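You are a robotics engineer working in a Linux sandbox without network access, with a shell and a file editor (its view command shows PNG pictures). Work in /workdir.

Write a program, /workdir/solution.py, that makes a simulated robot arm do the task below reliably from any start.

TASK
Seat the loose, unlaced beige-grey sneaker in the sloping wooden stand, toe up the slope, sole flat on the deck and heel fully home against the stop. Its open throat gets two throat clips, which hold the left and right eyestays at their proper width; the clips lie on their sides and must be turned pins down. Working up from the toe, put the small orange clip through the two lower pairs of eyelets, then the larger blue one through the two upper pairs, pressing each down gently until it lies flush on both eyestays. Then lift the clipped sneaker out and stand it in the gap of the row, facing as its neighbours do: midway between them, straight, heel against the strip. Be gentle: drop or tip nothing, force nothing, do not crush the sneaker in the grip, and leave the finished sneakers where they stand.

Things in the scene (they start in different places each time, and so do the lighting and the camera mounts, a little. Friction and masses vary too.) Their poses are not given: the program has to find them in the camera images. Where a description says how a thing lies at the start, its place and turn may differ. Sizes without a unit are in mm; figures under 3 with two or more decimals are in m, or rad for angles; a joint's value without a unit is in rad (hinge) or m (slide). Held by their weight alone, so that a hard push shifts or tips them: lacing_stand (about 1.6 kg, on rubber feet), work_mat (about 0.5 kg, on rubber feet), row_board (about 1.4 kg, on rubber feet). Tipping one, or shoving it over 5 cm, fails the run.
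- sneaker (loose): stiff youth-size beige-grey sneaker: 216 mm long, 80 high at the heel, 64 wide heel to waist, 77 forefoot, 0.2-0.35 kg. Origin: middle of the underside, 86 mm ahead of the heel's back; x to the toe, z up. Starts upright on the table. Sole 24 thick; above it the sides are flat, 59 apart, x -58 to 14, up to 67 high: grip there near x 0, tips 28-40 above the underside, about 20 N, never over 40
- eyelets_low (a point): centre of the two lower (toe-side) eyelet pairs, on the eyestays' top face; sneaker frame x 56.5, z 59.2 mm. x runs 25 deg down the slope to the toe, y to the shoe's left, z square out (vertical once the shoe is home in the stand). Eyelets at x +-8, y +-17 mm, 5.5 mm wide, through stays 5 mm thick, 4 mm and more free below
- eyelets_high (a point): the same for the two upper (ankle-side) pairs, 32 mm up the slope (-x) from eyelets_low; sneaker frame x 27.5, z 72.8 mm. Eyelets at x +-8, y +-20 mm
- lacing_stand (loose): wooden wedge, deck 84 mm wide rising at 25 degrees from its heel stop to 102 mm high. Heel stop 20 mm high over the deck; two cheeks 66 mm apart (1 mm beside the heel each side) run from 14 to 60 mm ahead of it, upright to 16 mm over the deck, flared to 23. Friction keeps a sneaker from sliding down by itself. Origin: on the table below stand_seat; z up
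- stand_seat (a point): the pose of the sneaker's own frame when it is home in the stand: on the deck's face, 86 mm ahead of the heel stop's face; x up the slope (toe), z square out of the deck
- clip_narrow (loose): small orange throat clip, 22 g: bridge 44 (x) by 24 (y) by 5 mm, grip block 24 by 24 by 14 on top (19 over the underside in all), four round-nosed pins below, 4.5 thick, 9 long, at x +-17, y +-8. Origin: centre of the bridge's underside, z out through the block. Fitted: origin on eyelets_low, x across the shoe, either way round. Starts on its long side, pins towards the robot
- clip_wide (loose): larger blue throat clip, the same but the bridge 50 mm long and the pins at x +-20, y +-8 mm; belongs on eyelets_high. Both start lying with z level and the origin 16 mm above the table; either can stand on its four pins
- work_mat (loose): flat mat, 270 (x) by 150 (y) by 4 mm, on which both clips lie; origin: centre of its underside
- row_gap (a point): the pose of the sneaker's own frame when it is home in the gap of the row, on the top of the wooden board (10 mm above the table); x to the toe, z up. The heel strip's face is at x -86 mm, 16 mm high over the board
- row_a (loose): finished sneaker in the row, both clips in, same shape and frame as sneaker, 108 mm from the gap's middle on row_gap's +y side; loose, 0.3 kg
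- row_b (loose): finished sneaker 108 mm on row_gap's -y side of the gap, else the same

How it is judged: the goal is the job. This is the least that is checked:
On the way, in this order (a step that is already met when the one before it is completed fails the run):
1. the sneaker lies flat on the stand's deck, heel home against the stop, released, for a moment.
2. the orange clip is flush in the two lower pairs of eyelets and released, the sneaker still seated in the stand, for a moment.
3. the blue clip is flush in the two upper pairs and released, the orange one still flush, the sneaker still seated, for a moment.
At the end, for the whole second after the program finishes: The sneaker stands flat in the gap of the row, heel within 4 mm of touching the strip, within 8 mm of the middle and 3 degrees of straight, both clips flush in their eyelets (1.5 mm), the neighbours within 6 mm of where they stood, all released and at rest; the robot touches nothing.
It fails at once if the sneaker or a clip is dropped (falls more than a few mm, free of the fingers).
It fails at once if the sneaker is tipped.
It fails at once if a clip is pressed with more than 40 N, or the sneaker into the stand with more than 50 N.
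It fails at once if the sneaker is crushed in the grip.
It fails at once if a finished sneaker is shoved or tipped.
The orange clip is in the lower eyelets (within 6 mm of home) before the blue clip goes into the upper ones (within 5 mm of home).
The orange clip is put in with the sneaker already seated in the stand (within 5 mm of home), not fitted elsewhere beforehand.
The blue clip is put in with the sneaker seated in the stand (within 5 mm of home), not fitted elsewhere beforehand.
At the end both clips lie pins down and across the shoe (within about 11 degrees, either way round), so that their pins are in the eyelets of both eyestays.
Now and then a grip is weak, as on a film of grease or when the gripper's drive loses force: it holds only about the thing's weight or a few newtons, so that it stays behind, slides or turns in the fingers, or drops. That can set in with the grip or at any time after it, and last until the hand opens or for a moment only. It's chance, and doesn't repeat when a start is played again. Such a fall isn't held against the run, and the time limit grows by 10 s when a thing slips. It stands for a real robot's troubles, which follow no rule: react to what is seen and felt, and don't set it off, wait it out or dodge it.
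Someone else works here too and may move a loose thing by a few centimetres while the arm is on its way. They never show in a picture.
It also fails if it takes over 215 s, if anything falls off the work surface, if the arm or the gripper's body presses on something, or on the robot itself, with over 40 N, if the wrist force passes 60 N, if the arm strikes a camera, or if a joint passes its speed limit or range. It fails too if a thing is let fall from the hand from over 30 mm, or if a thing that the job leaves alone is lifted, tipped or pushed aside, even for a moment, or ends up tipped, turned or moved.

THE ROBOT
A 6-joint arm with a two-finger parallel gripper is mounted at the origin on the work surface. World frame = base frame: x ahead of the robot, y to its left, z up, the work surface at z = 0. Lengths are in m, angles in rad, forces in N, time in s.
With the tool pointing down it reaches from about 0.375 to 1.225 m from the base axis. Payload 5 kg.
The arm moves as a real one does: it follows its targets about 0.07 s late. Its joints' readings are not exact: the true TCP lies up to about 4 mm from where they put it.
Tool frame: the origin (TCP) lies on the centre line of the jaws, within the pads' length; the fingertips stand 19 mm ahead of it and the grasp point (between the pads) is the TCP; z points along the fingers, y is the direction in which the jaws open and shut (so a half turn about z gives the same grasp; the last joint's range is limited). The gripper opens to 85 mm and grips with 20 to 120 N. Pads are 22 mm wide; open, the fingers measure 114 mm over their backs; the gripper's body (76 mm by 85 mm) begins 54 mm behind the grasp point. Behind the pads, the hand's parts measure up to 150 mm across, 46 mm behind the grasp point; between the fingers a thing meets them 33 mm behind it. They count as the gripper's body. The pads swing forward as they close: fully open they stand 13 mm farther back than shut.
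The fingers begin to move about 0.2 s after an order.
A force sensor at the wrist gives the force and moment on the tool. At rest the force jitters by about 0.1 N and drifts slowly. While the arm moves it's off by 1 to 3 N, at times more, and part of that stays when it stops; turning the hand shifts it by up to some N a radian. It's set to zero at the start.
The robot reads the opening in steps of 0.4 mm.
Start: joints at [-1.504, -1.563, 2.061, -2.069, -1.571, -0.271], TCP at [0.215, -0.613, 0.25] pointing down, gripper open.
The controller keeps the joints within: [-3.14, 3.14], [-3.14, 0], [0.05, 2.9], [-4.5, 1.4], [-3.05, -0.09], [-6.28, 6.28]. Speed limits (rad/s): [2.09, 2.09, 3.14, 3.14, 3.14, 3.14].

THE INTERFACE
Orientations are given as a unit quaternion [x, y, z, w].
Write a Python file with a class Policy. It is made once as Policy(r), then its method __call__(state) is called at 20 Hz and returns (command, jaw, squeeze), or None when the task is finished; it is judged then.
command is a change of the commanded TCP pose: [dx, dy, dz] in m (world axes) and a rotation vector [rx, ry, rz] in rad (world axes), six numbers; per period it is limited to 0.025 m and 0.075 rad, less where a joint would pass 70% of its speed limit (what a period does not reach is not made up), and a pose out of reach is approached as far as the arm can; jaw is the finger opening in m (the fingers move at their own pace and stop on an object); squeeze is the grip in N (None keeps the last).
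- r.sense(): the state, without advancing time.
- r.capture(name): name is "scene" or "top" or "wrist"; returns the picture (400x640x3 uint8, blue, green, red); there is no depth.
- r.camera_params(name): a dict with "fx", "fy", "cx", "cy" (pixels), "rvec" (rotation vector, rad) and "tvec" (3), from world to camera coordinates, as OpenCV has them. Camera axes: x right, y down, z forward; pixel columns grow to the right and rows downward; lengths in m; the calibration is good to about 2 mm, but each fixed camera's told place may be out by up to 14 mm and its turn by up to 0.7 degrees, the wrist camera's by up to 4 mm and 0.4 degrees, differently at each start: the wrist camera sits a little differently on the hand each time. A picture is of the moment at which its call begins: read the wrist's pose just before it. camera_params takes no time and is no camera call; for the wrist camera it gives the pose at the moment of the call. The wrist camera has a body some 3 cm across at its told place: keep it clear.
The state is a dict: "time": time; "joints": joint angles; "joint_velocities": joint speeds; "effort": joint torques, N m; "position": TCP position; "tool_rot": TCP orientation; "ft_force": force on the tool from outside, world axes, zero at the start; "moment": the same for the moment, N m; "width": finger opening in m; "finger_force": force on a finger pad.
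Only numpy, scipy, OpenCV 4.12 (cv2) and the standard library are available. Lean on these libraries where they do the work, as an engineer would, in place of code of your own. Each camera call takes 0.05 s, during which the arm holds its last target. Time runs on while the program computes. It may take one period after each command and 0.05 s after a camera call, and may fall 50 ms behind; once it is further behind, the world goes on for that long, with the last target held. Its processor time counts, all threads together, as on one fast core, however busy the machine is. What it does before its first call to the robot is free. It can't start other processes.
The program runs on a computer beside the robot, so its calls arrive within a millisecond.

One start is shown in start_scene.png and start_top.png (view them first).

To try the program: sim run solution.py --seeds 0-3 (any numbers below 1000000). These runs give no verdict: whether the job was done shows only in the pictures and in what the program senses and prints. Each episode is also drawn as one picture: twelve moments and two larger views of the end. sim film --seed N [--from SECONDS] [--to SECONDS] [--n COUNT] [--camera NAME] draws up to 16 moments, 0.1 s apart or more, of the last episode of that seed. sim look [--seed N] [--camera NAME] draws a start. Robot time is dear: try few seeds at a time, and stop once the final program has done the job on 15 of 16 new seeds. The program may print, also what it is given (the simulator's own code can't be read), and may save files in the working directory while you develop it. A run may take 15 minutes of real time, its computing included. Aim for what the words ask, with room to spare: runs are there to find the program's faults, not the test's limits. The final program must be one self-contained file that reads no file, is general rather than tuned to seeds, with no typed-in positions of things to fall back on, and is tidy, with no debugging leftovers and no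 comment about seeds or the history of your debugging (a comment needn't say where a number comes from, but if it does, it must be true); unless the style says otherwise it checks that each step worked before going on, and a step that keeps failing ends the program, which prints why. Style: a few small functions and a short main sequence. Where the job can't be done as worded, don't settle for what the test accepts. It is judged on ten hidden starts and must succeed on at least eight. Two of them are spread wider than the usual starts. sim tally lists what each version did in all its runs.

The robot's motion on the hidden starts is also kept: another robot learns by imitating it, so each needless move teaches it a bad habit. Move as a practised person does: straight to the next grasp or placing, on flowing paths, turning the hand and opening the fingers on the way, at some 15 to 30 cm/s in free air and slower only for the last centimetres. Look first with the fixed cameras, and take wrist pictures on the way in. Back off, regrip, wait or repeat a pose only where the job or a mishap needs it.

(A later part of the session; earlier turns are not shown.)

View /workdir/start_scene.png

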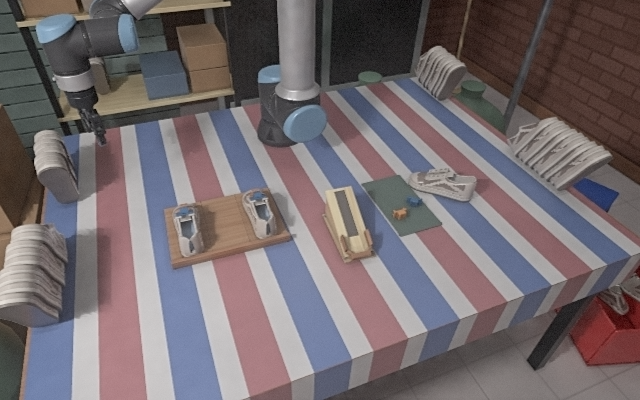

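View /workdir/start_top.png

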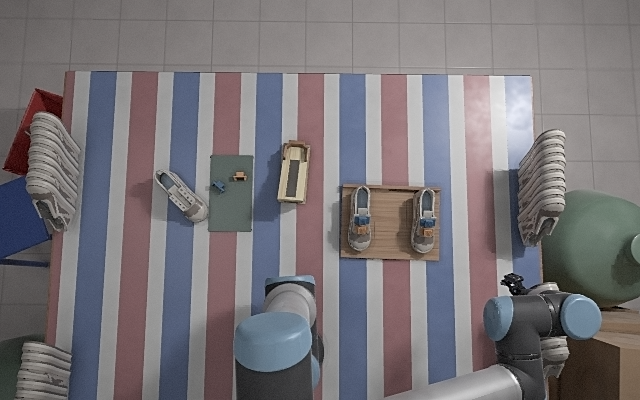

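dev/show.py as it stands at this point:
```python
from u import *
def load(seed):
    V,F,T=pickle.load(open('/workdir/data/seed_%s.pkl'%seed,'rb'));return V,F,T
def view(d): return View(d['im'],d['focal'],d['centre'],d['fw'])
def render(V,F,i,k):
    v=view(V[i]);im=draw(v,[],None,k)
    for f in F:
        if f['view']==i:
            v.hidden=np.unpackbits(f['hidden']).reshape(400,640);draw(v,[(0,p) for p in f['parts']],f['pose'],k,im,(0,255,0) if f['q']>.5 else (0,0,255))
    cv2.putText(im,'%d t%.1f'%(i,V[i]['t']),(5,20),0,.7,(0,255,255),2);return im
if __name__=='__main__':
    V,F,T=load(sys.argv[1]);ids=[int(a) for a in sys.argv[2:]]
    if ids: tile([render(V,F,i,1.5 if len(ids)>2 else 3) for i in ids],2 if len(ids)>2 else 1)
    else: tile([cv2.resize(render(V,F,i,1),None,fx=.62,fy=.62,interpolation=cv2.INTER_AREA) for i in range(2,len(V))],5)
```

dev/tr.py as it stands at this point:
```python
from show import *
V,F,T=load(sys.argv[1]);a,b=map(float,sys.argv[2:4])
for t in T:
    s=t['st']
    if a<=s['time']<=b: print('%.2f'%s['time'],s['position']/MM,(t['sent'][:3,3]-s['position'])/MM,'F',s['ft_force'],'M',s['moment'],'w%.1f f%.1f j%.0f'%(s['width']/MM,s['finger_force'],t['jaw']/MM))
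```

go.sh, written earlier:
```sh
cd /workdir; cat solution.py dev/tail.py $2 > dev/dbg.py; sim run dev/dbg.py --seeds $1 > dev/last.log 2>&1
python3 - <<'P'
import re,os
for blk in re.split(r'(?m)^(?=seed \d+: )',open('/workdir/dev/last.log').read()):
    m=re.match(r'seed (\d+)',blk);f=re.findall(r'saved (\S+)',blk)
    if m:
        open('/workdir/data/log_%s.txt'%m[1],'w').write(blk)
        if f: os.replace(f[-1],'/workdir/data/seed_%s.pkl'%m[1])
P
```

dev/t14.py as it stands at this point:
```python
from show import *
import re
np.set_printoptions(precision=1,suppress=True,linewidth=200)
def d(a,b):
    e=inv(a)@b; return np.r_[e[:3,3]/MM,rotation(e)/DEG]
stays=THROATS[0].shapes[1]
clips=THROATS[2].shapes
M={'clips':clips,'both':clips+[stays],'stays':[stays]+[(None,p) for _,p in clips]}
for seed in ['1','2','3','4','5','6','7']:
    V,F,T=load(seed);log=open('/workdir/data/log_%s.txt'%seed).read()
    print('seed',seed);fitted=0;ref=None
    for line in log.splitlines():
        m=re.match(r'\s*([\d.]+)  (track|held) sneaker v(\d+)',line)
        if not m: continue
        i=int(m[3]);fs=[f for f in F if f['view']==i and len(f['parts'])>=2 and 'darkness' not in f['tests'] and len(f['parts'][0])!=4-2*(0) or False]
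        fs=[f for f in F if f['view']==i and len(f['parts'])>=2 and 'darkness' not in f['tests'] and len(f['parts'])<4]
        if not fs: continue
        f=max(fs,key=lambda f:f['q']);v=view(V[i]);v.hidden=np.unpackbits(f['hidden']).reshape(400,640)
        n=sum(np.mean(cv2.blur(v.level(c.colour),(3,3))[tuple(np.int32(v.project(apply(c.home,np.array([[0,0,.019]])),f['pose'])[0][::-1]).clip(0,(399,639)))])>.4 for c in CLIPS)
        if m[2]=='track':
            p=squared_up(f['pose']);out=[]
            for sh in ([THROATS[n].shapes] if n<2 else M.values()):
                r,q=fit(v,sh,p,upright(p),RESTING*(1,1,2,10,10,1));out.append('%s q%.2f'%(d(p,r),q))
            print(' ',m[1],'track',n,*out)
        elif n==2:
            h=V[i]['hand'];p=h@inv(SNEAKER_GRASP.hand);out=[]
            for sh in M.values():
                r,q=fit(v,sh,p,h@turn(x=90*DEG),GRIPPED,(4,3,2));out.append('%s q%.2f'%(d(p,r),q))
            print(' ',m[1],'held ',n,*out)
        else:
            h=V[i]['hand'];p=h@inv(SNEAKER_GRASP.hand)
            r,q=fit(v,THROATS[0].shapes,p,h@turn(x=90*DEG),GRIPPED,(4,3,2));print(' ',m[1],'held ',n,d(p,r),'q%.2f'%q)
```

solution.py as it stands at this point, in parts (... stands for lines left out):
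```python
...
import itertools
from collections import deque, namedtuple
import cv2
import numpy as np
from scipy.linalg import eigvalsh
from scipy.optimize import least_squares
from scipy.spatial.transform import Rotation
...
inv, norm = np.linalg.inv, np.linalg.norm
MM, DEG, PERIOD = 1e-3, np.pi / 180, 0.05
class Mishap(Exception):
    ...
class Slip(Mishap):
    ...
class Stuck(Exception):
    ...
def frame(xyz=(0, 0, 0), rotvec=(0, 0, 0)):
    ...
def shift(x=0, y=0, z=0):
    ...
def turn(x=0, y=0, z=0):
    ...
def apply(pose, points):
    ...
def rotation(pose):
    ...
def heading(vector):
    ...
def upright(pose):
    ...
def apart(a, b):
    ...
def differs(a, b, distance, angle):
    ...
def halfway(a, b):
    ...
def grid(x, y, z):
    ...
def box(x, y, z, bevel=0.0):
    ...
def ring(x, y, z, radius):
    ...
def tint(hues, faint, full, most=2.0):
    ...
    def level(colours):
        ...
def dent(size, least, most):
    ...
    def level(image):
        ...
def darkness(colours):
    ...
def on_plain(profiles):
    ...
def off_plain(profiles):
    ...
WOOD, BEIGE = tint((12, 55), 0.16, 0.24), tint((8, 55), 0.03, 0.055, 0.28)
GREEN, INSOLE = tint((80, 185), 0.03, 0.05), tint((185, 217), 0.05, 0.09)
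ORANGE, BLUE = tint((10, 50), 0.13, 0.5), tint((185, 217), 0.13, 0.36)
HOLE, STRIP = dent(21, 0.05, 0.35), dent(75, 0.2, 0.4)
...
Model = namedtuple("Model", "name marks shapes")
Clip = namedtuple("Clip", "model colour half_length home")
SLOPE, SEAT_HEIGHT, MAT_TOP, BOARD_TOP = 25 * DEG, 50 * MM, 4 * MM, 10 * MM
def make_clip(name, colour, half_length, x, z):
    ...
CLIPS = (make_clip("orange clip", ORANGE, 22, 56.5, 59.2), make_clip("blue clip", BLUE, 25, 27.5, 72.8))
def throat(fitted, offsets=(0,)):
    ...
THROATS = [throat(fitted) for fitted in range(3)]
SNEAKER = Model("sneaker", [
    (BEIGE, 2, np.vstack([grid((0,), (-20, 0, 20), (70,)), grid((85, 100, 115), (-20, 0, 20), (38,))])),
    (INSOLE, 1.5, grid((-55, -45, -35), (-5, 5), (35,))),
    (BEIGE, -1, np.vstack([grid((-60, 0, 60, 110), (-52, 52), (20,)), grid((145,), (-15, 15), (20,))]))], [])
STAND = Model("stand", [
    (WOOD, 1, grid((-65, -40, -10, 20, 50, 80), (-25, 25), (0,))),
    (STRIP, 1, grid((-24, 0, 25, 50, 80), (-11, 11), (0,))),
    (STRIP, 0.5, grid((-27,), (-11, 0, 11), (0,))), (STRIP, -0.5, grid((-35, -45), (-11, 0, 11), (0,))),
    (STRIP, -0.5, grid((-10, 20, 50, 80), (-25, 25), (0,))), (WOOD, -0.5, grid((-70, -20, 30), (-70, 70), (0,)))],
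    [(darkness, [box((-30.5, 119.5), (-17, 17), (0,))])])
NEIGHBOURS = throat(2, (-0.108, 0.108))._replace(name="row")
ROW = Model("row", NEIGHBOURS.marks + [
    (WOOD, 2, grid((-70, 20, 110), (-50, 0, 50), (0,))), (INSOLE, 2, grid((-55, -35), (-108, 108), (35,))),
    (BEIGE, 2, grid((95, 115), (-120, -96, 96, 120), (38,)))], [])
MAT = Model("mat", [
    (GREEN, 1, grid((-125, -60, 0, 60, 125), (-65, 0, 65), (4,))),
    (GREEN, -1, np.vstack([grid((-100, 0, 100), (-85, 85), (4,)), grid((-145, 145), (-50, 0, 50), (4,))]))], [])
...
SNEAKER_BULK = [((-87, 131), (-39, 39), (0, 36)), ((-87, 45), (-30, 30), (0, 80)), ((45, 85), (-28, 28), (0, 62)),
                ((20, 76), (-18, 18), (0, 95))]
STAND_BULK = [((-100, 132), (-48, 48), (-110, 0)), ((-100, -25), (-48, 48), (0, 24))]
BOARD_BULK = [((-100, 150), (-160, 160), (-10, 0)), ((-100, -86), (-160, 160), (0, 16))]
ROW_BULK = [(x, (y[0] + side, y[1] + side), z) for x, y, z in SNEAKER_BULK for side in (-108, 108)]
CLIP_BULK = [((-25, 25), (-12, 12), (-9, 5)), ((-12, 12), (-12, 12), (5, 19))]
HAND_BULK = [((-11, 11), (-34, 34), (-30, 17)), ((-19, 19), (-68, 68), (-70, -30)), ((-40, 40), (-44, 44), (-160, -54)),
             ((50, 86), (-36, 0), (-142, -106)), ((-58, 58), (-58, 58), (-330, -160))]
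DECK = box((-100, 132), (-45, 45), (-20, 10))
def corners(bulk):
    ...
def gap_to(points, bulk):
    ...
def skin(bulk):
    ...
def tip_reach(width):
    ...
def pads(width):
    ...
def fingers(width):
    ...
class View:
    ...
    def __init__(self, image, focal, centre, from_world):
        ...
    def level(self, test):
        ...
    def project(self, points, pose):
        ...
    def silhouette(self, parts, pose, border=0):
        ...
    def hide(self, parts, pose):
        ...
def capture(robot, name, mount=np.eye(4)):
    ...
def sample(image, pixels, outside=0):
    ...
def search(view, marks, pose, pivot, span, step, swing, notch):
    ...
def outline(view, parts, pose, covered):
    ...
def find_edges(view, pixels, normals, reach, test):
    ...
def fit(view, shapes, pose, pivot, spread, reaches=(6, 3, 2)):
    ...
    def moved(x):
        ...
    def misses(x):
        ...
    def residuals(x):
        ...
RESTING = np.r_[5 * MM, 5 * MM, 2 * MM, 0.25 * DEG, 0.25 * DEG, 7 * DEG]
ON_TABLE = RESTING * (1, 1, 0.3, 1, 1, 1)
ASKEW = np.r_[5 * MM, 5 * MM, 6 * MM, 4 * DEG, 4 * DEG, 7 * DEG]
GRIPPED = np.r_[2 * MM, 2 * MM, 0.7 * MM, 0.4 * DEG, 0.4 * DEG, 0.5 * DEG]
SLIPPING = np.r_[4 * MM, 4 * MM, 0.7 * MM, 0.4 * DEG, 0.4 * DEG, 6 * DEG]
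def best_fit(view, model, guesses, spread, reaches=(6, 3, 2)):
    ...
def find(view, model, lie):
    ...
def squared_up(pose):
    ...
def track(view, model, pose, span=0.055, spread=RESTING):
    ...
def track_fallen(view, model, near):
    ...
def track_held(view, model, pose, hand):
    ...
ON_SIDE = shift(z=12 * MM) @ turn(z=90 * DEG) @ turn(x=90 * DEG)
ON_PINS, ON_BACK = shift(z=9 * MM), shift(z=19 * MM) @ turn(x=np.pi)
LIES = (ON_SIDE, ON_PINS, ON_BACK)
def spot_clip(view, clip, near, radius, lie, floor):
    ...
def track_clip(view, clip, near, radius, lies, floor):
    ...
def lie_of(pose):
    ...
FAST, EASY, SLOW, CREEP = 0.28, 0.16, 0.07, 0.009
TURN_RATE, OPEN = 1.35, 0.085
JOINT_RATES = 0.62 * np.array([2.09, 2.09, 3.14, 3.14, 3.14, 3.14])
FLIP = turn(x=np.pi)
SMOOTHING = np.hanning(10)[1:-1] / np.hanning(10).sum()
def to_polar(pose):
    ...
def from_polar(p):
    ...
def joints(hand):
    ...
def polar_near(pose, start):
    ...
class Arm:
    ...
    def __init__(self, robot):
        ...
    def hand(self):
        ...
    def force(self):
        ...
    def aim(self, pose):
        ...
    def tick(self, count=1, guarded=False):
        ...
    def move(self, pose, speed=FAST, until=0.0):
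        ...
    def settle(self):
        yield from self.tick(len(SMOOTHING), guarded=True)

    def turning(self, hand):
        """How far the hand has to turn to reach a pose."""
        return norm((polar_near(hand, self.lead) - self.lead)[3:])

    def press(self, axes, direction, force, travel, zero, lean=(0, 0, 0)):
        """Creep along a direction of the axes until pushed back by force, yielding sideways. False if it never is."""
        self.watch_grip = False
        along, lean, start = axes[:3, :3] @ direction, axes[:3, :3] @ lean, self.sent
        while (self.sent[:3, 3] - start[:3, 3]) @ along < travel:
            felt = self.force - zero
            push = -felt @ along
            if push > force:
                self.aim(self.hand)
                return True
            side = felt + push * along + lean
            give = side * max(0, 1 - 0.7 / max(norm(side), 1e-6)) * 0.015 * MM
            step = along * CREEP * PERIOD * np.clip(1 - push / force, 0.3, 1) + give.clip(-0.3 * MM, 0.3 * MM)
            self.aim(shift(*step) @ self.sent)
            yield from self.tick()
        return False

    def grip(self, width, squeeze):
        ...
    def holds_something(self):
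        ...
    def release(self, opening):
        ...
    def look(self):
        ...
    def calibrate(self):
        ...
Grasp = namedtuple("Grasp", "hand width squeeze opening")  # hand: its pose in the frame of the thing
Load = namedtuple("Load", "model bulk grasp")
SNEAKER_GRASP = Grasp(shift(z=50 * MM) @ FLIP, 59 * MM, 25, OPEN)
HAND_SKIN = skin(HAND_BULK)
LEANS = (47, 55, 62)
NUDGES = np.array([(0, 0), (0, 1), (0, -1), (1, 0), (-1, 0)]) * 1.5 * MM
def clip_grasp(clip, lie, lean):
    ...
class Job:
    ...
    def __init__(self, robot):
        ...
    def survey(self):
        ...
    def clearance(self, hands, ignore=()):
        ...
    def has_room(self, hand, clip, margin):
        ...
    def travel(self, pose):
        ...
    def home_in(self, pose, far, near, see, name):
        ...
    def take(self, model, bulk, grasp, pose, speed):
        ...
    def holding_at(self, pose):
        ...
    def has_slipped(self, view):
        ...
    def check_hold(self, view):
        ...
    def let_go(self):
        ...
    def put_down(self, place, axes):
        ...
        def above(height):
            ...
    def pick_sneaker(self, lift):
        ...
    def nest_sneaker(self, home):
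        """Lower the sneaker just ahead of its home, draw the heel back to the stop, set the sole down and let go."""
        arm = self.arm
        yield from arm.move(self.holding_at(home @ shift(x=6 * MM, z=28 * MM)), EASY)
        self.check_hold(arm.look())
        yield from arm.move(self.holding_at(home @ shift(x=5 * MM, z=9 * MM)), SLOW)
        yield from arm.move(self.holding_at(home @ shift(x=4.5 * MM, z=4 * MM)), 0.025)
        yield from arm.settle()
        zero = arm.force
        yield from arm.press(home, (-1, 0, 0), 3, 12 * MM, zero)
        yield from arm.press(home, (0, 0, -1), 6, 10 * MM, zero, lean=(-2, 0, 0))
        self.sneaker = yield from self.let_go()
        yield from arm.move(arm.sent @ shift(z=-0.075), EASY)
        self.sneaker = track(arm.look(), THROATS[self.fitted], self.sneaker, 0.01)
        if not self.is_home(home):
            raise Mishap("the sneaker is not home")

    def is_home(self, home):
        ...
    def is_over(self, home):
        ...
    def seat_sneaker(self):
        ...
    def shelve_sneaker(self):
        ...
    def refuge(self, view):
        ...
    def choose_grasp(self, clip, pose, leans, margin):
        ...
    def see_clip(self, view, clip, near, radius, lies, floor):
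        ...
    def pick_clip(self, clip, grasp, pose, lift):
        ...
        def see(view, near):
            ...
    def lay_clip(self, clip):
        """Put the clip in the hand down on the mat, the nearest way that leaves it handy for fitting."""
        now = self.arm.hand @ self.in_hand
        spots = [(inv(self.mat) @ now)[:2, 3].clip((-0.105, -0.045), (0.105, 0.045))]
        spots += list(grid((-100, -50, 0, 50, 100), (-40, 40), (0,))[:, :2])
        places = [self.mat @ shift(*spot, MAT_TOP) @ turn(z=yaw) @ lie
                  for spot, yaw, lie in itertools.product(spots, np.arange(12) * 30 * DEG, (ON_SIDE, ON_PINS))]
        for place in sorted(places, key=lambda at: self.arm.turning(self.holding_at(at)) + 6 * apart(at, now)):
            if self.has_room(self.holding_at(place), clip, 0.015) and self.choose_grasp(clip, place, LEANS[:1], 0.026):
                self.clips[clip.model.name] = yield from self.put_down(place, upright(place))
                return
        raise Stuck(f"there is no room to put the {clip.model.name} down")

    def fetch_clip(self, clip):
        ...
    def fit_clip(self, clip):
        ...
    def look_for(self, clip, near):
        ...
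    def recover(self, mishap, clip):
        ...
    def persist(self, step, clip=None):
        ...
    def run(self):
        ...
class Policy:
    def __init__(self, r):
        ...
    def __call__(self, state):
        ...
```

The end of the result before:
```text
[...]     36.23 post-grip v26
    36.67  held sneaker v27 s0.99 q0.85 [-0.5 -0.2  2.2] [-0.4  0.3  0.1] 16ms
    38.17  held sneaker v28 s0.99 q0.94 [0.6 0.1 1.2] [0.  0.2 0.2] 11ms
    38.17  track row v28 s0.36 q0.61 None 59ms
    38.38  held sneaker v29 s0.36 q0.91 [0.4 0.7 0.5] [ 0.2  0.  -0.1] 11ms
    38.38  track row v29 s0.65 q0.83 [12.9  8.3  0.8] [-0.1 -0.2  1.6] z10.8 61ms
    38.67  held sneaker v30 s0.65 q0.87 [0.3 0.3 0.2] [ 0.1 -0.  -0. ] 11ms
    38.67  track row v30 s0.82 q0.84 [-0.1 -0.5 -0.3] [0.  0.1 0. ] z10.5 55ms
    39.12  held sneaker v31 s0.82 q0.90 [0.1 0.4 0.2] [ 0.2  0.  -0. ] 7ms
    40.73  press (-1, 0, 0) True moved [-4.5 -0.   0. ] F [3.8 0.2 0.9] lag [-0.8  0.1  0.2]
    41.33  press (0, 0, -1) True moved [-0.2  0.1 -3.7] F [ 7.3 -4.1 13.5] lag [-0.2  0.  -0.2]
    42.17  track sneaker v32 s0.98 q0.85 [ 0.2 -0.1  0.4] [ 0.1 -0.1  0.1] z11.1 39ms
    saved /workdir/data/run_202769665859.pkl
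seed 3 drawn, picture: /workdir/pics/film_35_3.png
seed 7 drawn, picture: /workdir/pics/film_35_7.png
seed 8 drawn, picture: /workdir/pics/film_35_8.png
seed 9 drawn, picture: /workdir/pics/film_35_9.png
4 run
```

```bash
cd /workdir/dev && cat > t16.py <<'E'
from show import *
import re
np.set_printoptions(precision=1,suppress=True,linewidth=200)
for seed in ['3','7','8','9']:
    V,F,T=load(seed);log=open('/workdir/data/log_%s.txt'%seed).read()
    for m in re.finditer(r'([\d.]+) pre-grip v(\d+)',log):
        i=int(m[2]);n=2 if float(m[1])>30 else 0;P=V[i]['hand']@inv(SNEAKER_GRASP.hand);out=[]
        for k in (i-2,i-1,i,i+1,i+2):
            v=view(V[k]);v.hide(fingers(.085 if k<=i else .059),V[k]['hand'])
            p=P if k<=i+1 else V[k]['hand']@inv(SNEAKER_GRASP.hand)
            r,q=fit(v,THROATS[n].shapes,p,upright(p@shift(.04,0,.066)),RESTING*(1,1,1,.4,.4,1))
            out.append('%s q%.2f'%(((inv(p)@r)@shift(.04,0,.066))[:3,3]/MM-(40,0,66),q))
        print(seed,n,*out)
E
python3 t16.py; python3 tr.py 3 7.9 8.9; python3 tr.py 3 23.7 24.6 | cut -c1-6,90-;python3 tr.py 7 26.9 28.3 | cut -c1-6,90-
```

View /workdir/pics/film_35_3.png

```text
3 0 [0.1 0.3 0.2] q0.82 [0. 0. 0.] q0.87 [ 0.3 -0.4  0.2] q0.94 [0.3 0.1 0.2] q0.94 [ 0.3 -0.2 -3.3] q0.92
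3 0 [0.  0.1 0.2] q0.84 [0.  0.  0.1] q0.87 [ 0.1 -0.4  0.2] q0.94 [0.1 0.  0.3] q0.93 [ 0.1 -0.1  0.1] q0.91
3 2 [-0.2  0.1 -0.3] q0.80 [-0.   0.   0.1] q0.85 [ 0.3 -0.3  0.7] q0.75 [ 0.3 -0.2  0.7] q0.79 [ 0.4 -0.3  0.5] q0.76
7 0 [-0.3 -0.3  0.3] q0.86 [-0. -0.  0.] q0.90 [0.3 0.1 0.7] q0.87 [0.2 0.1 0.7] q0.79 [0.3 0.1 0.5] q0.83
7 2 [-0.2 -0.4 -0.3] q0.80 [ 0. -0.  0.] q0.81 [ 0.5 -0.1  1.5] q0.79 [0.4 0.  1.4] q0.79 [0.5 0.  1.3] q0.79
8 0 [-0.3 -1.1  1.3] q0.66 [-0.  0.  0.] q0.90 [0.4 0.5 1.2] q0.81 [0.3 0.3 1.2] q0.78 [0.5 0.2 1. ] q0.81
8 2 [-0.1 -0.4  0.9] q0.87 [-0.  0. -0.] q0.85 [0.2 0.3 2.2] q0.84 [0.1 0.2 2.2] q0.87 [0.1 0.1 1.9] q0.87
9 0 [-0.  -0.8  0.8] q0.66 [-0. -0.  0.] q0.90 [-0.2  0.2  0.7] q0.91 [-0.4  0.1  0.8] q0.89 [-0.2  0.1  0.6] q0.90
9 2 [-0.  -0.2  1.4] q0.68 [-0.1 -0.1 -0.3] q0.82 [-0.2  0.3  2.1] q0.87 [-0.2  0.3  2.1] q0.88 [-0.2  0.2  1.8] q0.89
7.93 [466.34 542.87  50.68] [0.01 0.   0.  ] F [ 0.77  1.38 20.02] M [ 0.78 -0.77  0.03] w58.8 f16.4 j47
7.98 [466.44 542.95  50.81] [-0.09 -0.08 -0.13] F [-0.16  0.07 -1.03] M [ 0.01 -0.01  0.01] w58.4 f29.6 j47
8.03 [466.44 542.95  50.81] [-0.09 -0.08  0.02] F [-0.16 -0.01  1.65] M [ 0.02 -0.01 -0.  ] w58.4 f29.9 j47
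8.13 [466.45 542.95  50.83] [-0.1  -0.08  0.72] F [0.15 0.26 0.31] M [ 0.09 -0.09  0.01] w58.4 f29.8 j47
8.18 [466.37 542.9   50.9 ] [-0.03 -0.03  2.35] F [-0.08 -0.42 -2.39] M [ 0.02 -0.02  0.  ] w58.4 f29.5 j47
8.23 [466.18 542.76  51.27] [0.17 0.11 4.99] F [-0.52  0.1  -2.97] M [-0.03  0.03 -0.01] w58.4 f29.2 j47
8.28 [466.1  542.68  52.6 ] [0.24 0.17 7.95] F [-0.37  0.31 -2.77] M [-0.  0.  0.] w58.4 f28.8 j47
8.33 [466.07 542.62  55.11] [ 0.28  0.22 10.57] F [ 0.07  0.01 -2.6 ] M [ 0.02  0.02 -0.01] w58.8 f17.7 j47
8.38 [466.01 542.61  58.88] [ 0.34  0.22 11.94] F [-0.79 -0.62 -2.11] M [ 0.01 -0.   -0.01] w58.4 f35.2 j47
8.43 [466.04 542.62  63.66] [ 0.3   0.2  11.46] F [ 0.09 -0.72 -2.02] M [ 0.01  0.02 -0.01] w58.4 f35.2 j47
8.48 [466.13 542.68  68.78] [0.21 0.13 9.33] F [ 0.2  -0.13 -1.78] M [0.03 0.03 0.  ] w58.4 f35.2 j47
8.53 [466.26 542.77  73.42] [0.08 0.04 6.4 ] F [ 0.01 -0.3  -1.7 ] M [ 0.03  0.03 -0.01] w58.4 f35.2 j47
8.58 [466.32 542.83  76.95] [ 0.01 -0.02  3.57] F [ 0.15  0.12 -1.23] M [ 0.03  0.02 -0.  ] w58.4 f35.2 j47
8.63 [466.36 542.86  79.19] [-0.03 -0.05  1.49] F [-0.28  0.43 -1.89] M [ 0.03  0.02 -0.01] w58.4 f35.2 j47
8.68 [466.35 542.86  80.29] [-0.01 -0.05  0.39] F [-0.16  0.28 -1.82] M [ 0.02  0.01 -0.01] w58.4 f35.2 j47
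8.73 [466.31 542.82  80.63] [ 0.03  0.   -0.16] F [-0.34  0.08 -2.48] M [0.04 0.01 0.  ] w58.4 f35.2 j47
8.83 [466.22 542.74  80.55] [ 0.12  0.13 -0.85] F [-0.53  0.03 -2.16] M [0.01 0.04 0.  ] w58.4 f35.2 j47
8.88 [466.17 542.77  80.34] [ 0.15  0.18 -2.17] F [-0.44 -0.29 -2.38] M [ 0.02  0.04 -0.01] w58.4 f35.2 j47
23.73 04] w22.5 f39.5 j12
23.77 05] w22.5 f39.5 j12
23.82 04] w22.5 f39.5 j12
23.88 01] w22.5 f39.4 j12
23.93  w23.3 f17.7 j12
23.98  w23.3 f15.0 j12
24.02   ] w23.3 f14.4 j12
24.07 02] w23.3 f14.3 j12
24.12  w23.3 f14.3 j12
24.18   ] w23.3 f14.3 j12
24.23 01] w23.3 f14.3 j12
24.27   ] w23.3 f14.3 j12
24.32 01] w23.3 f14.3 j12
24.43   ] w23.3 f14.3 j12
24.48 03] w23.3 f14.3 j12
24.52 05] w23.3 f14.3 j12
24.57 07] w23.3 f14.3 j12
26.90 04] w22.5 f39.1 j12
26.95   ] w22.5 f39.1 j12
27.00 03] w22.5 f39.1 j12
27.05 02] w22.5 f39.1 j12
27.10  w22.5 f39.1 j12
27.15 04] w22.5 f39.1 j12
27.20 01] w23.3 f12.8 j12
27.25   ] w23.7 f7.6 j12
27.30 04] w23.7 f7.0 j12
27.35 07] w23.7 f6.9 j12
27.40 07] w23.7 f6.9 j12
27.45 08] w23.7 f6.9 j12
27.50 08] w23.7 f6.9 j12
27.55 05] w23.7 f6.9 j12
27.60 03] w23.7 f6.9 j12
27.70 02] w23.7 f6.9 j12
27.75 04] w23.7 f6.9 j12
27.80 06] w23.7 f6.9 j12
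27.85  0.07] w23.7 f6.9 j12
27.90  0.06] w23.7 f6.9 j12
27.95  0.07] w23.7 f6.9 j12
28.00  0.04] w23.7 f6.9 j12
28.05  0.03] w23.7 f6.9 j12
28.10  0.01] w23.7 f6.9 j12
28.15  0.02] w23.7 f6.9 j12
28.20  0.02] w23.7 f6.9 j12
28.25 -0.01] w23.7 f6.9 j12
28.30 -0.03] w23.7 f6.9 j12
```

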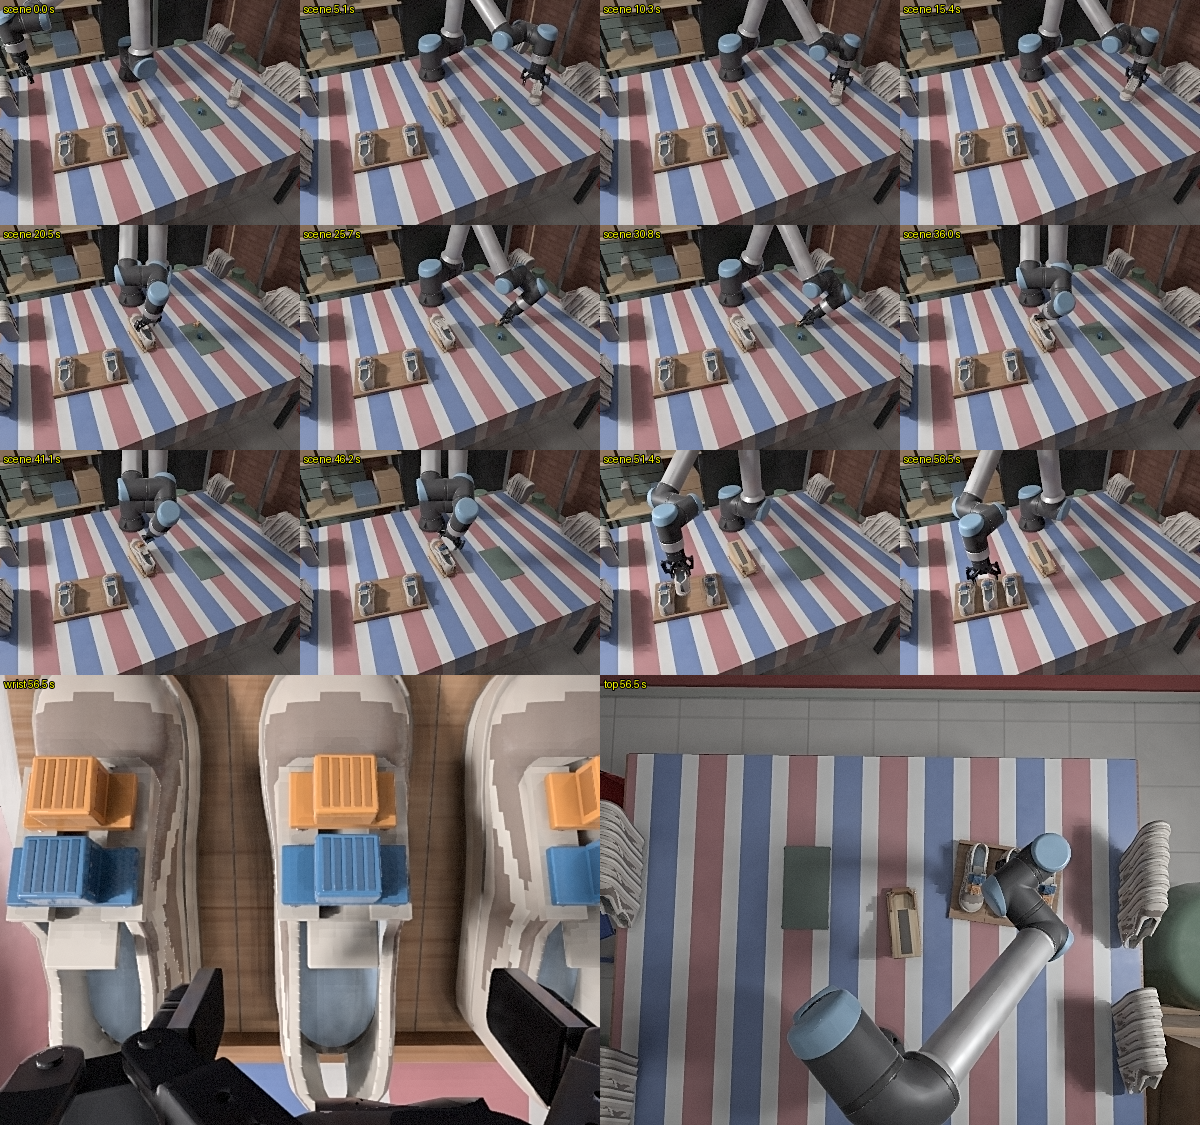

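```bash
cd /workdir && python3 - <<'E'
s=open('solution.py').read()
def rep(a,b,n=1):
    global s
    assert s.count(a)>=1,a
    assert n!=1 or s.count(a)==1,a
    s=s.replace(a,b)
rep('travel, zero, lean=(0, 0, 0)):','travel, zero):')
rep("along, lean, start = axes[:3, :3] @ direction, axes[:3, :3] @ lean, self.sent","along, start = axes[:3, :3] @ direction, self.sent")
rep("felt + push * along + lean","felt + push * along")
rep('"""Lower the sneaker just ahead of its home, draw the heel back to the stop, set the sole down and let go."""',
'"""Set the sole flat just ahead of its home, ease off, draw the heel back to the stop and let go."""')
rep('''        yield from arm.press(home, (-1, 0, 0), 3, 12 * MM, zero)
        yield from arm.press(home, (0, 0, -1), 6, 10 * MM, zero, lean=(-2, 0, 0))
''','''        yield from arm.press(home, (0, 0, -1), 6, 12 * MM, zero)
        arm.aim(shift(*home[:3, 2] * 0.6 * MM) @ arm.hand)
        yield from arm.tick(3)
        yield from arm.press(home, (-1, 0, 0), 4, 12 * MM, zero)
''')
rep('''        places = [self.mat @ shift(*spot, MAT_TOP) @ turn(z=yaw) @ lie
                  for spot, yaw, lie in itertools.product(spots, np.arange(12) * 30 * DEG, (ON_SIDE, ON_PINS))]
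''','''        yaws = heading((inv(self.mat) @ now)[:3, 0]) + np.arange(12) * 30 * DEG
        places = [self.mat @ shift(*spot, MAT_TOP) @ turn(z=yaw) @ lie
                  for spot, yaw, lie in itertools.product(spots, yaws, (ON_SIDE, ON_PINS))]
''')
open('solution.py','w').write(s)
E
cat > dev/brief.sh <<'E'
grep -E "^seed|peaks|s: |Giving|Error|Traceback|press|None|stopped" /workdir/dev/last.log | grep -v drawn | cut -c1-200
E
bash dev/go.sh 10-17; bash dev/brief.sh; sim tally | tail -3
```

```text
seed 10: ran (59.83 s, 0.68 s of it while the program computed)
  peaks (forces smoothed over 0.04 s; joint_speed as a share of its limit): {'wrist_N': 13.22, 'joint_speed': 0.54}
    10.47  track stand v5 s0.78 q0.05 None 43ms
    10.78  track stand v6 s0.52 q0.00 None 40ms
    10.8 s: the stand is not where it was
    12.24  track stand v8 s0.40 q0.14 None 31ms
    12.84  track stand v9 s0.48 q0.13 None 45ms
    12.8 s: the stand is not where it was
    18.76  press (0, 0, -1) True moved [-0.3  0.1 -3.5] F [ 1.9 -0.6  6.4] lag [ 0.2 -0.1 -0.6]
    19.56  press (-1, 0, 0) True moved [-4.3  0.  -0.1] F [8.5 0.2 4.9] lag [-0.5  0.   0.1]
    23.4 s: the grip has given way
    26.41  press (0, 0, -1) True moved [  0.1   0.  -11.4] F [-0.2 -0.7  8. ] lag [-0.  -0.  -0.6]
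    27.91  see orange clip v19 s1.00 q0.00 None 11ms
    30.0 s: the grip has given way
    31.84  see orange clip v22 s1.00 q0.00 None 16ms
    39.23  press (0, 0, -1) True moved [  0.    0.1 -11.2] F [-0.3 -0.4 10.7] lag [-0.  -0.  -0.5]
    47.33  press (0, 0, -1) True moved [  0.  -0. -11.] F [ 0.1 -0.8 10.4] lag [-0.   0.  -0.7]
    56.42  press (0, 0, -1) True moved [-0.   0.  -3.8] F [ 2.4 -1.2 10.1] lag [-0.2  0.1 -0.4]
    57.23  press (-1, 0, 0) True moved [-4.8 -0.1 -0.2] F [10.6  0.1  5.5] lag [-0.8  0.2  0.3]
seed 11: ran (18.99 s, 0.84 s of it while the program computed)
  peaks (forces smoothed over 0.04 s; joint_speed as a share of its limit): {'wrist_N': 6.02, 'joint_speed': 0.45}
    9.05  track stand v5 s0.90 q0.24 None 43ms
    9.35  track stand v6 s0.79 q0.00 None 55ms
    9.3 s: the stand is not where it was
    10.68  track stand v8 s0.47 q0.00 None 38ms
    10.73  track stand v9 s0.59 q0.00 None 42ms
    10.7 s: the stand is not where it was
    12.20  track stand v11 s0.87 q0.23 None 43ms
    12.50  track stand v12 s0.67 q0.03 None 39ms
    12.5 s: the stand is not where it was
    13.88  track stand v14 s0.47 q0.00 None 43ms
    13.93  track stand v15 s0.67 q0.04 None 43ms
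    13.9 s: the stand is not where it was
    15.41  track stand v17 s0.87 q0.25 None 38ms
    15.71  track stand v18 s0.67 q0.00 None 35ms
    15.7 s: the stand is not where it was
    17.07  track stand v20 s0.48 q0.08 None 43ms
    17.12  track stand v21 s0.67 q0.03 None 39ms
    17.1 s: the stand is not where it was
    Giving up: a step keeps failing: the stand is not where it was
seed 12: ran (55.63 s, 0.63 s of it while the program computed)
  peaks (forces smoothed over 0.04 s; joint_speed as a share of its limit): {'wrist_N': 15.17, 'joint_speed': 0.52}
    12.47  press (0, 0, -1) True moved [-0.3  0.  -3.2] F [ 2.1 -0.2  6.9] lag [ 0.2 -0.  -0.5]
    13.18  press (-1, 0, 0) True moved [-3.9 -0.  -0. ] F [ 4.4 -0.1  2.8] lag [-0.6  0.   0. ]
    22.52  press (0, 0, -1) True moved [  0.    0.4 -10.8] F [ 0.6  1.1 11.9] lag [-0.  -0.2 -0.7]
    27.4 s: the grip has given way
    29.23  see blue clip v17 s1.00 q0.00 None 3ms
    36.15  press (0, 0, -1) True moved [  0.    0.  -10.9] F [-0.2 -0.8 10.3] lag [-0.   0.  -0.7]
    43.0 s: the sneaker has slipped in the fingers
    45.85  press (0, 0, -1) True moved [-0.1  0.1 -6.9] F [ 2.2 -1.5 11.5] lag [-0.1  0.1 -0.5]
    52.17  press (0, 0, -1) True moved [-0.1  0.1 -2.8] F [ 1.1 -0.6  6.2] lag [-0.1  0.  -0.4]
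    52.97  press (-1, 0, 0) True moved [-4.8 -0.1 -0.1] F [10.4 -0.5  7.4] lag [-0.7  0.1  0.3]
seed 13: ran (42.98 s, 0.43 s of it while the program computed)
  peaks (forces smoothed over 0.04 s; joint_speed as a share of its limit): {'wrist_N': 13.92, 'joint_speed': 0.48}; upsets: ['sneaker was moved 32 mm at 4.8 s']
    12.62  press (0, 0, -1) True moved [-0.3 -0.  -3.4] F [ 1.7 -0.2  6.4] lag [ 0.2 -0.  -0.5]
    13.43  press (-1, 0, 0) True moved [-4.5 -0.  -0.1] F [7.6 0.3 5. ] lag [-0.5 -0.   0.1]
    22.12  press (0, 0, -1) True moved [ -0.    0.1 -10.8] F [0.3 0.9 9.1] lag [ 0.  -0.  -0.6]
    30.43  press (0, 0, -1) True moved [ -0.   0. -11.] F [-0.1 -0.5 10. ] lag [-0.   0.  -0.7]
    39.52  press (0, 0, -1) True moved [-0.2  0.2 -4. ] F [ 1.6 -1.7 11. ] lag [ 0.  -0.  -0.4]
    40.33  press (-1, 0, 0) True moved [-4.5 -0.2 -0.1] F [5.3 0.3 1.6] lag [-0.7  0.1  0.3]
seed 14: ran (54.38 s, 0.38 s of it while the program computed)
  peaks (forces smoothed over 0.04 s; joint_speed as a share of its limit): {'wrist_N': 20.72, 'joint_speed': 0.62}
    11.83  press (0, 0, -1) True moved [-0.2  0.1 -4.2] F [ 1.4 -0.4  6.2] lag [ 0.2 -0.1 -0.6]
    12.53  press (-1, 0, 0) True moved [-4.1  0.  -0.1] F [7.3 0.1 4.4] lag [-0.5  0.   0.1]
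    19.23  press (0, 0, -1) True moved [ 0.1  0.  -6.5] F [-2.8 -1.3  8.3] lag [ 0.  -0.  -0.5]
    28.08  press (0, 0, -1) True moved [  0.1   0.1 -11. ] F [-0.5 -0.4 10.3] lag [-0.  -0.1 -0.6]
    34.28  press (0, 0, -1) True moved [ 0.1  0.  -6.9] F [-7.4 -2.  15.1] lag [-0.1 -0.  -0.6]
    41.53  press (0, 0, -1) True moved [  0.    0.  -11.2] F [-0.3 -1.1  9.3] lag [-0.   0.  -0.6]
    51.03  press (0, 0, -1) True moved [-0.2  0.3 -3.9] F [ 1.9 -2.  13.2] lag [ 0.1 -0.1 -0.5]
    51.78  press (-1, 0, 0) True moved [-4.2 -0.2 -0.2] F [6.2 0.3 1.2] lag [-0.7  0.2  0.3]
seed 15: ran (52.47 s, 0.52 s of it while the program computed)
  peaks (forces smoothed over 0.04 s; joint_speed as a share of its limit): {'wrist_N': 11.17, 'joint_speed': 0.48}
    11.07  press (0, 0, -1) True moved [-0.2  0.1 -2.6] F [ 1.8 -0.8  6.3] lag [ 0.2 -0.  -0.5]
    11.72  press (-1, 0, 0) True moved [-3.5  0.  -0.1] F [8.6 0.2 5. ] lag [-0.5  0.   0.2]
    20.62  press (0, 0, -1) True moved [  0.    0.  -10.3] F [ 0.1 -0.5  8.2] lag [-0.   0.  -0.6]
    25.5 s: the grip has given way
    27.62  press (0, 0, -1) True moved [ 0.   0.  -6.4] F [-0.5 -0.4  6.5] lag [ 0.  -0.  -0.6]
    29.12  see blue clip v18 s1.00 q0.00 None 8ms
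    31.3 s: the grip has given way
    33.14  see blue clip v21 s1.00 q0.00 None 4ms
    40.22  press (0, 0, -1) True moved [ -0.1  -0.4 -11.1] F [-0.4 -2.   7.7] lag [ 0.   0.1 -0.5]
    46.87  track row v31 s0.34 q0.56 None 47ms
    49.22  press (0, 0, -1) True moved [-0.1  0.1 -2.9] F [ 0.7 -1.5  8.3] lag [-0.1  0.1 -0.4]
    49.87  press (-1, 0, 0) True moved [-3.6 -0.1 -0.1] F [ 7.4 -0.4  4.6] lag [-0.9  0.1  0.3]
seed 16: ran (52.18 s, 0.63 s of it while the program computed)
  peaks (forces smoothed over 0.04 s; joint_speed as a share of its limit): {'wrist_N': 12.4, 'joint_speed': 0.59}; upsets: ['sneaker was moved 20 mm at 4.6 s']
    12.30  press (0, 0, -1) True moved [-0.2  0.1 -0.9] F [ 1.4 -0.7  6.9] lag [ 0.3 -0.2 -1. ]
    13.85  press (-1, 0, 0) False moved [-11.7   0.1  -0.2] F [ 8.8 -0.6  4.3] lag [-0.4 -0.  -0.3]
    14.7 s: the sneaker is not home
    22.13  press (0, 0, -1) True moved [-0.2  0.1 -3.8] F [ 1.5 -0.5  6.7] lag [ 0.2 -0.1 -0.6]
    22.78  press (-1, 0, 0) True moved [-3.4  0.  -0.1] F [ 5.9 -0.1  3.5] lag [-0.6  0.   0.1]
    31.58  press (0, 0, -1) True moved [  0.    0.  -11.5] F [-0.6  0.   8.5] lag [-0.   0.  -0.6]
    39.53  press (0, 0, -1) True moved [  0.    0.  -11.3] F [-0.2 -0.5  5.5] lag [-0.   0.  -0.6]
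    48.83  press (0, 0, -1) True moved [-0.1  0.1 -3.5] F [ 1.3 -0.2  6.6] lag [ 0.   0.  -0.4]
    49.58  press (-1, 0, 0) True moved [-4.4 -0.1 -0.1] F [ 8.5 -0.2  4.8] lag [-0.8  0.2  0.2]
seed 17: ran (82.48 s, 1.08 s of it while the program computed)
  peaks (forces smoothed over 0.04 s; joint_speed as a share of its limit): {'wrist_N': 23.71, 'joint_speed': 0.51}
    9.68  track stand v5 s0.82 q0.07 None 35ms
    9.97  track stand v6 s0.64 q0.11 None 36ms
    10.0 s: the stand is not where it was
    15.3 s: the hand has run into something
    18.5 s: the hand has run into something
    21.8 s: the hand has run into something
    25.39  press (0, 0, -1) True moved [-0.2  0.1 -0.2] F [ 3. -2.  9.] lag [ 0.6 -0.2 -1.9]
    26.04  press (-1, 0, 0) True moved [-4.   0.1 -0.5] F [ 7.9 -1.1  0.7] lag [-0.4  0.1 -0.8]
    34.84  press (0, 0, -1) True moved [  0.   -0.  -11.3] F [-0.2 -1.1  8.6] lag [-0.   0.  -0.5]
    39.2 s: the blue clip has slipped in the fingers
    40.79  press (0, 0, -1) True moved [ 0.1  0.  -0.2] F [-4.5  0.5  8. ] lag [-0.1  0.  -0.8]
    42.29  see blue clip v31 s1.00 q0.00 None 3ms
    44.6 s: the blue clip has slipped in the fingers
    46.12  press (0, 0, -1) True moved [ 0.1  0.  -0.2] F [-4.   0.7  7.9] lag [-0.1  0.  -0.9]
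    47.62  see blue clip v36 s1.00 q0.00 None 7ms
    53.99  press (0, 0, -1) True moved [  0.   -0.1 -11.5] F [-0.  -1.5  6.8] lag [-0.   0.1 -0.5]
    59.29  held sneaker v45 s1.00 q0.28 None 58ms
    59.3 s: the sneaker has slipped in the fingers
    59.74  held sneaker v46 s1.00 q0.36 None 56ms
    61.29  press (0, 0, -1) True moved [-0.1  0.1 -3.7] F [-0.6 -0.5  4.3] lag [ 0.1  0.  -0.2]
    65.1 s: the sneaker has slipped in the fingers
    69.29  held sneaker v54 s1.00 q0.32 None 60ms
    69.3 s: the sneaker has slipped in the fingers
    69.74  held sneaker v55 s1.00 q0.32 None 59ms
    71.14  press (0, 0, -1) True moved [-0.2  0.1 -2. ] F [-0.4  0.1  3.9] lag [ 0.1 -0.  -0.2]
    79.03  press (0, 0, -1) True moved [-0.1  0.1 -4. ] F [ 1.5 -1.5  9.3] lag [-0.1  0.1 -0.4]
    79.83  press (-1, 0, 0) True moved [-4.9 -0.1 -0.1] F [ 5.9 -0.   3.1] lag [-0.9  0.2  0.3]
version 12, dev/dbg.py: 4 runs, on seeds 3,7-9; peak wrist force 17 N, highest fall 1 mm, largest shift of a thing to be left alone 0 mm
version 13, dev/dbg.py: 8 runs, on seeds 10-17; peak wrist force 24 N, highest fall 3 mm, largest shift of a thing to be left alone 0 mm
The program as it stands hasn't run.
```

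```bash
cd /workdir/dev && python3 - <<'E'
from show import *
ims=[]
for s,ids in (('10',(0,5,6)),('11',(0,5,6)),('16',(0,5,6)),('17',(0,5,6))):
    V,F,T=load(s);ims+=[render(V,F,i,1) for i in ids]
tile(ims,3)
E
grep -h "stand" ../data/log_1[0167].txt
```

View /workdir/pics/z.png

```text
    10.47  track stand v5 s0.78 q0.05 None 43ms
    10.78  track stand v6 s0.52 q0.00 None 40ms
    10.8 s: the stand is not where it was
    12.24  track stand v8 s0.40 q0.14 None 31ms
    12.84  track stand v9 s0.48 q0.13 None 45ms
    12.8 s: the stand is not where it was
    16.26  track stand v11 s0.89 q0.97 [ 0.4 15.4  0.4] [-0.2  0.1 -0.2] z50.6 43ms
    16.71  track stand v12 s0.87 q0.97 [-0.1 -0.4  0.6] [ 0.1 -0.   0.2] z51.1 44ms
    9.05  track stand v5 s0.90 q0.24 None 43ms
    9.35  track stand v6 s0.79 q0.00 None 55ms
    9.3 s: the stand is not where it was
    10.68  track stand v8 s0.47 q0.00 None 38ms
    10.73  track stand v9 s0.59 q0.00 None 42ms
    10.7 s: the stand is not where it was
    12.20  track stand v11 s0.87 q0.23 None 43ms
    12.50  track stand v12 s0.67 q0.03 None 39ms
    12.5 s: the stand is not where it was
    13.88  track stand v14 s0.47 q0.00 None 43ms
    13.93  track stand v15 s0.67 q0.04 None 43ms
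    13.9 s: the stand is not where it was
    15.41  track stand v17 s0.87 q0.25 None 38ms
    15.71  track stand v18 s0.67 q0.00 None 35ms
    15.7 s: the stand is not where it was
    17.07  track stand v20 s0.48 q0.08 None 43ms
    17.12  track stand v21 s0.67 q0.03 None 39ms
    17.1 s: the stand is not where it was
    Giving up: a step keeps failing: the stand is not where it was
    10.30  track stand v6 s0.84 q0.95 [ -0.3 -12.6   0.4] [-0.1  0.  -0.3] z50.2 42ms
    10.55  track stand v7 s0.82 q0.63 [-0.1 -0.6  0.3] [ 0.  -0.   0.1] z50.5 35ms
    19.43  track stand v14 s0.67 q0.62 [ 0.   0.1 -0. ] [-0.1  0.  -0. ] z50.5 38ms
    19.48  track stand v15 s0.83 q0.97 [-8.9 -1.   3.8] [ 0.   0.1 -0. ] z50.1 39ms
    9.68  track stand v5 s0.82 q0.07 None 35ms
    9.97  track stand v6 s0.64 q0.11 None 36ms
    10.0 s: the stand is not where it was
    13.69  track stand v8 s0.92 q0.51 [ 4.4 18.5 -1.2] [2.2 0.  4.5] z50.8 36ms
    14.14  track stand v9 s0.87 q0.55 [-0.2 -2.1  0.6] [0.  0.1 0.2] z51.2 39ms
    16.69  track stand v11 s0.73 q0.95 [-0.5  0.2  0.7] [-0.1 -0.  -0.3] z51.6 35ms
    16.74  track stand v12 s0.87 q0.95 [-0.   0.4  0.4] [-0.  0. -0.] z52.0 39ms
    19.89  track stand v14 s0.73 q0.95 [-0.1 -0.1  0.4] [-0.1  0.  -0.2] z52.3 35ms
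    19.94  track stand v15 s0.87 q0.95 [0.  0.4 0.3] [-0.  0. -0.] z52.6 39ms
    23.14  track stand v17 s0.73 q0.95 [-0.1 -0.4  0.4] [-0. -0. -0.] z52.9 38ms
    23.19  track stand v18 s0.87 q0.95 [-0.   0.3  0.3] [-0.  0. -0.] z53.2 35ms
```

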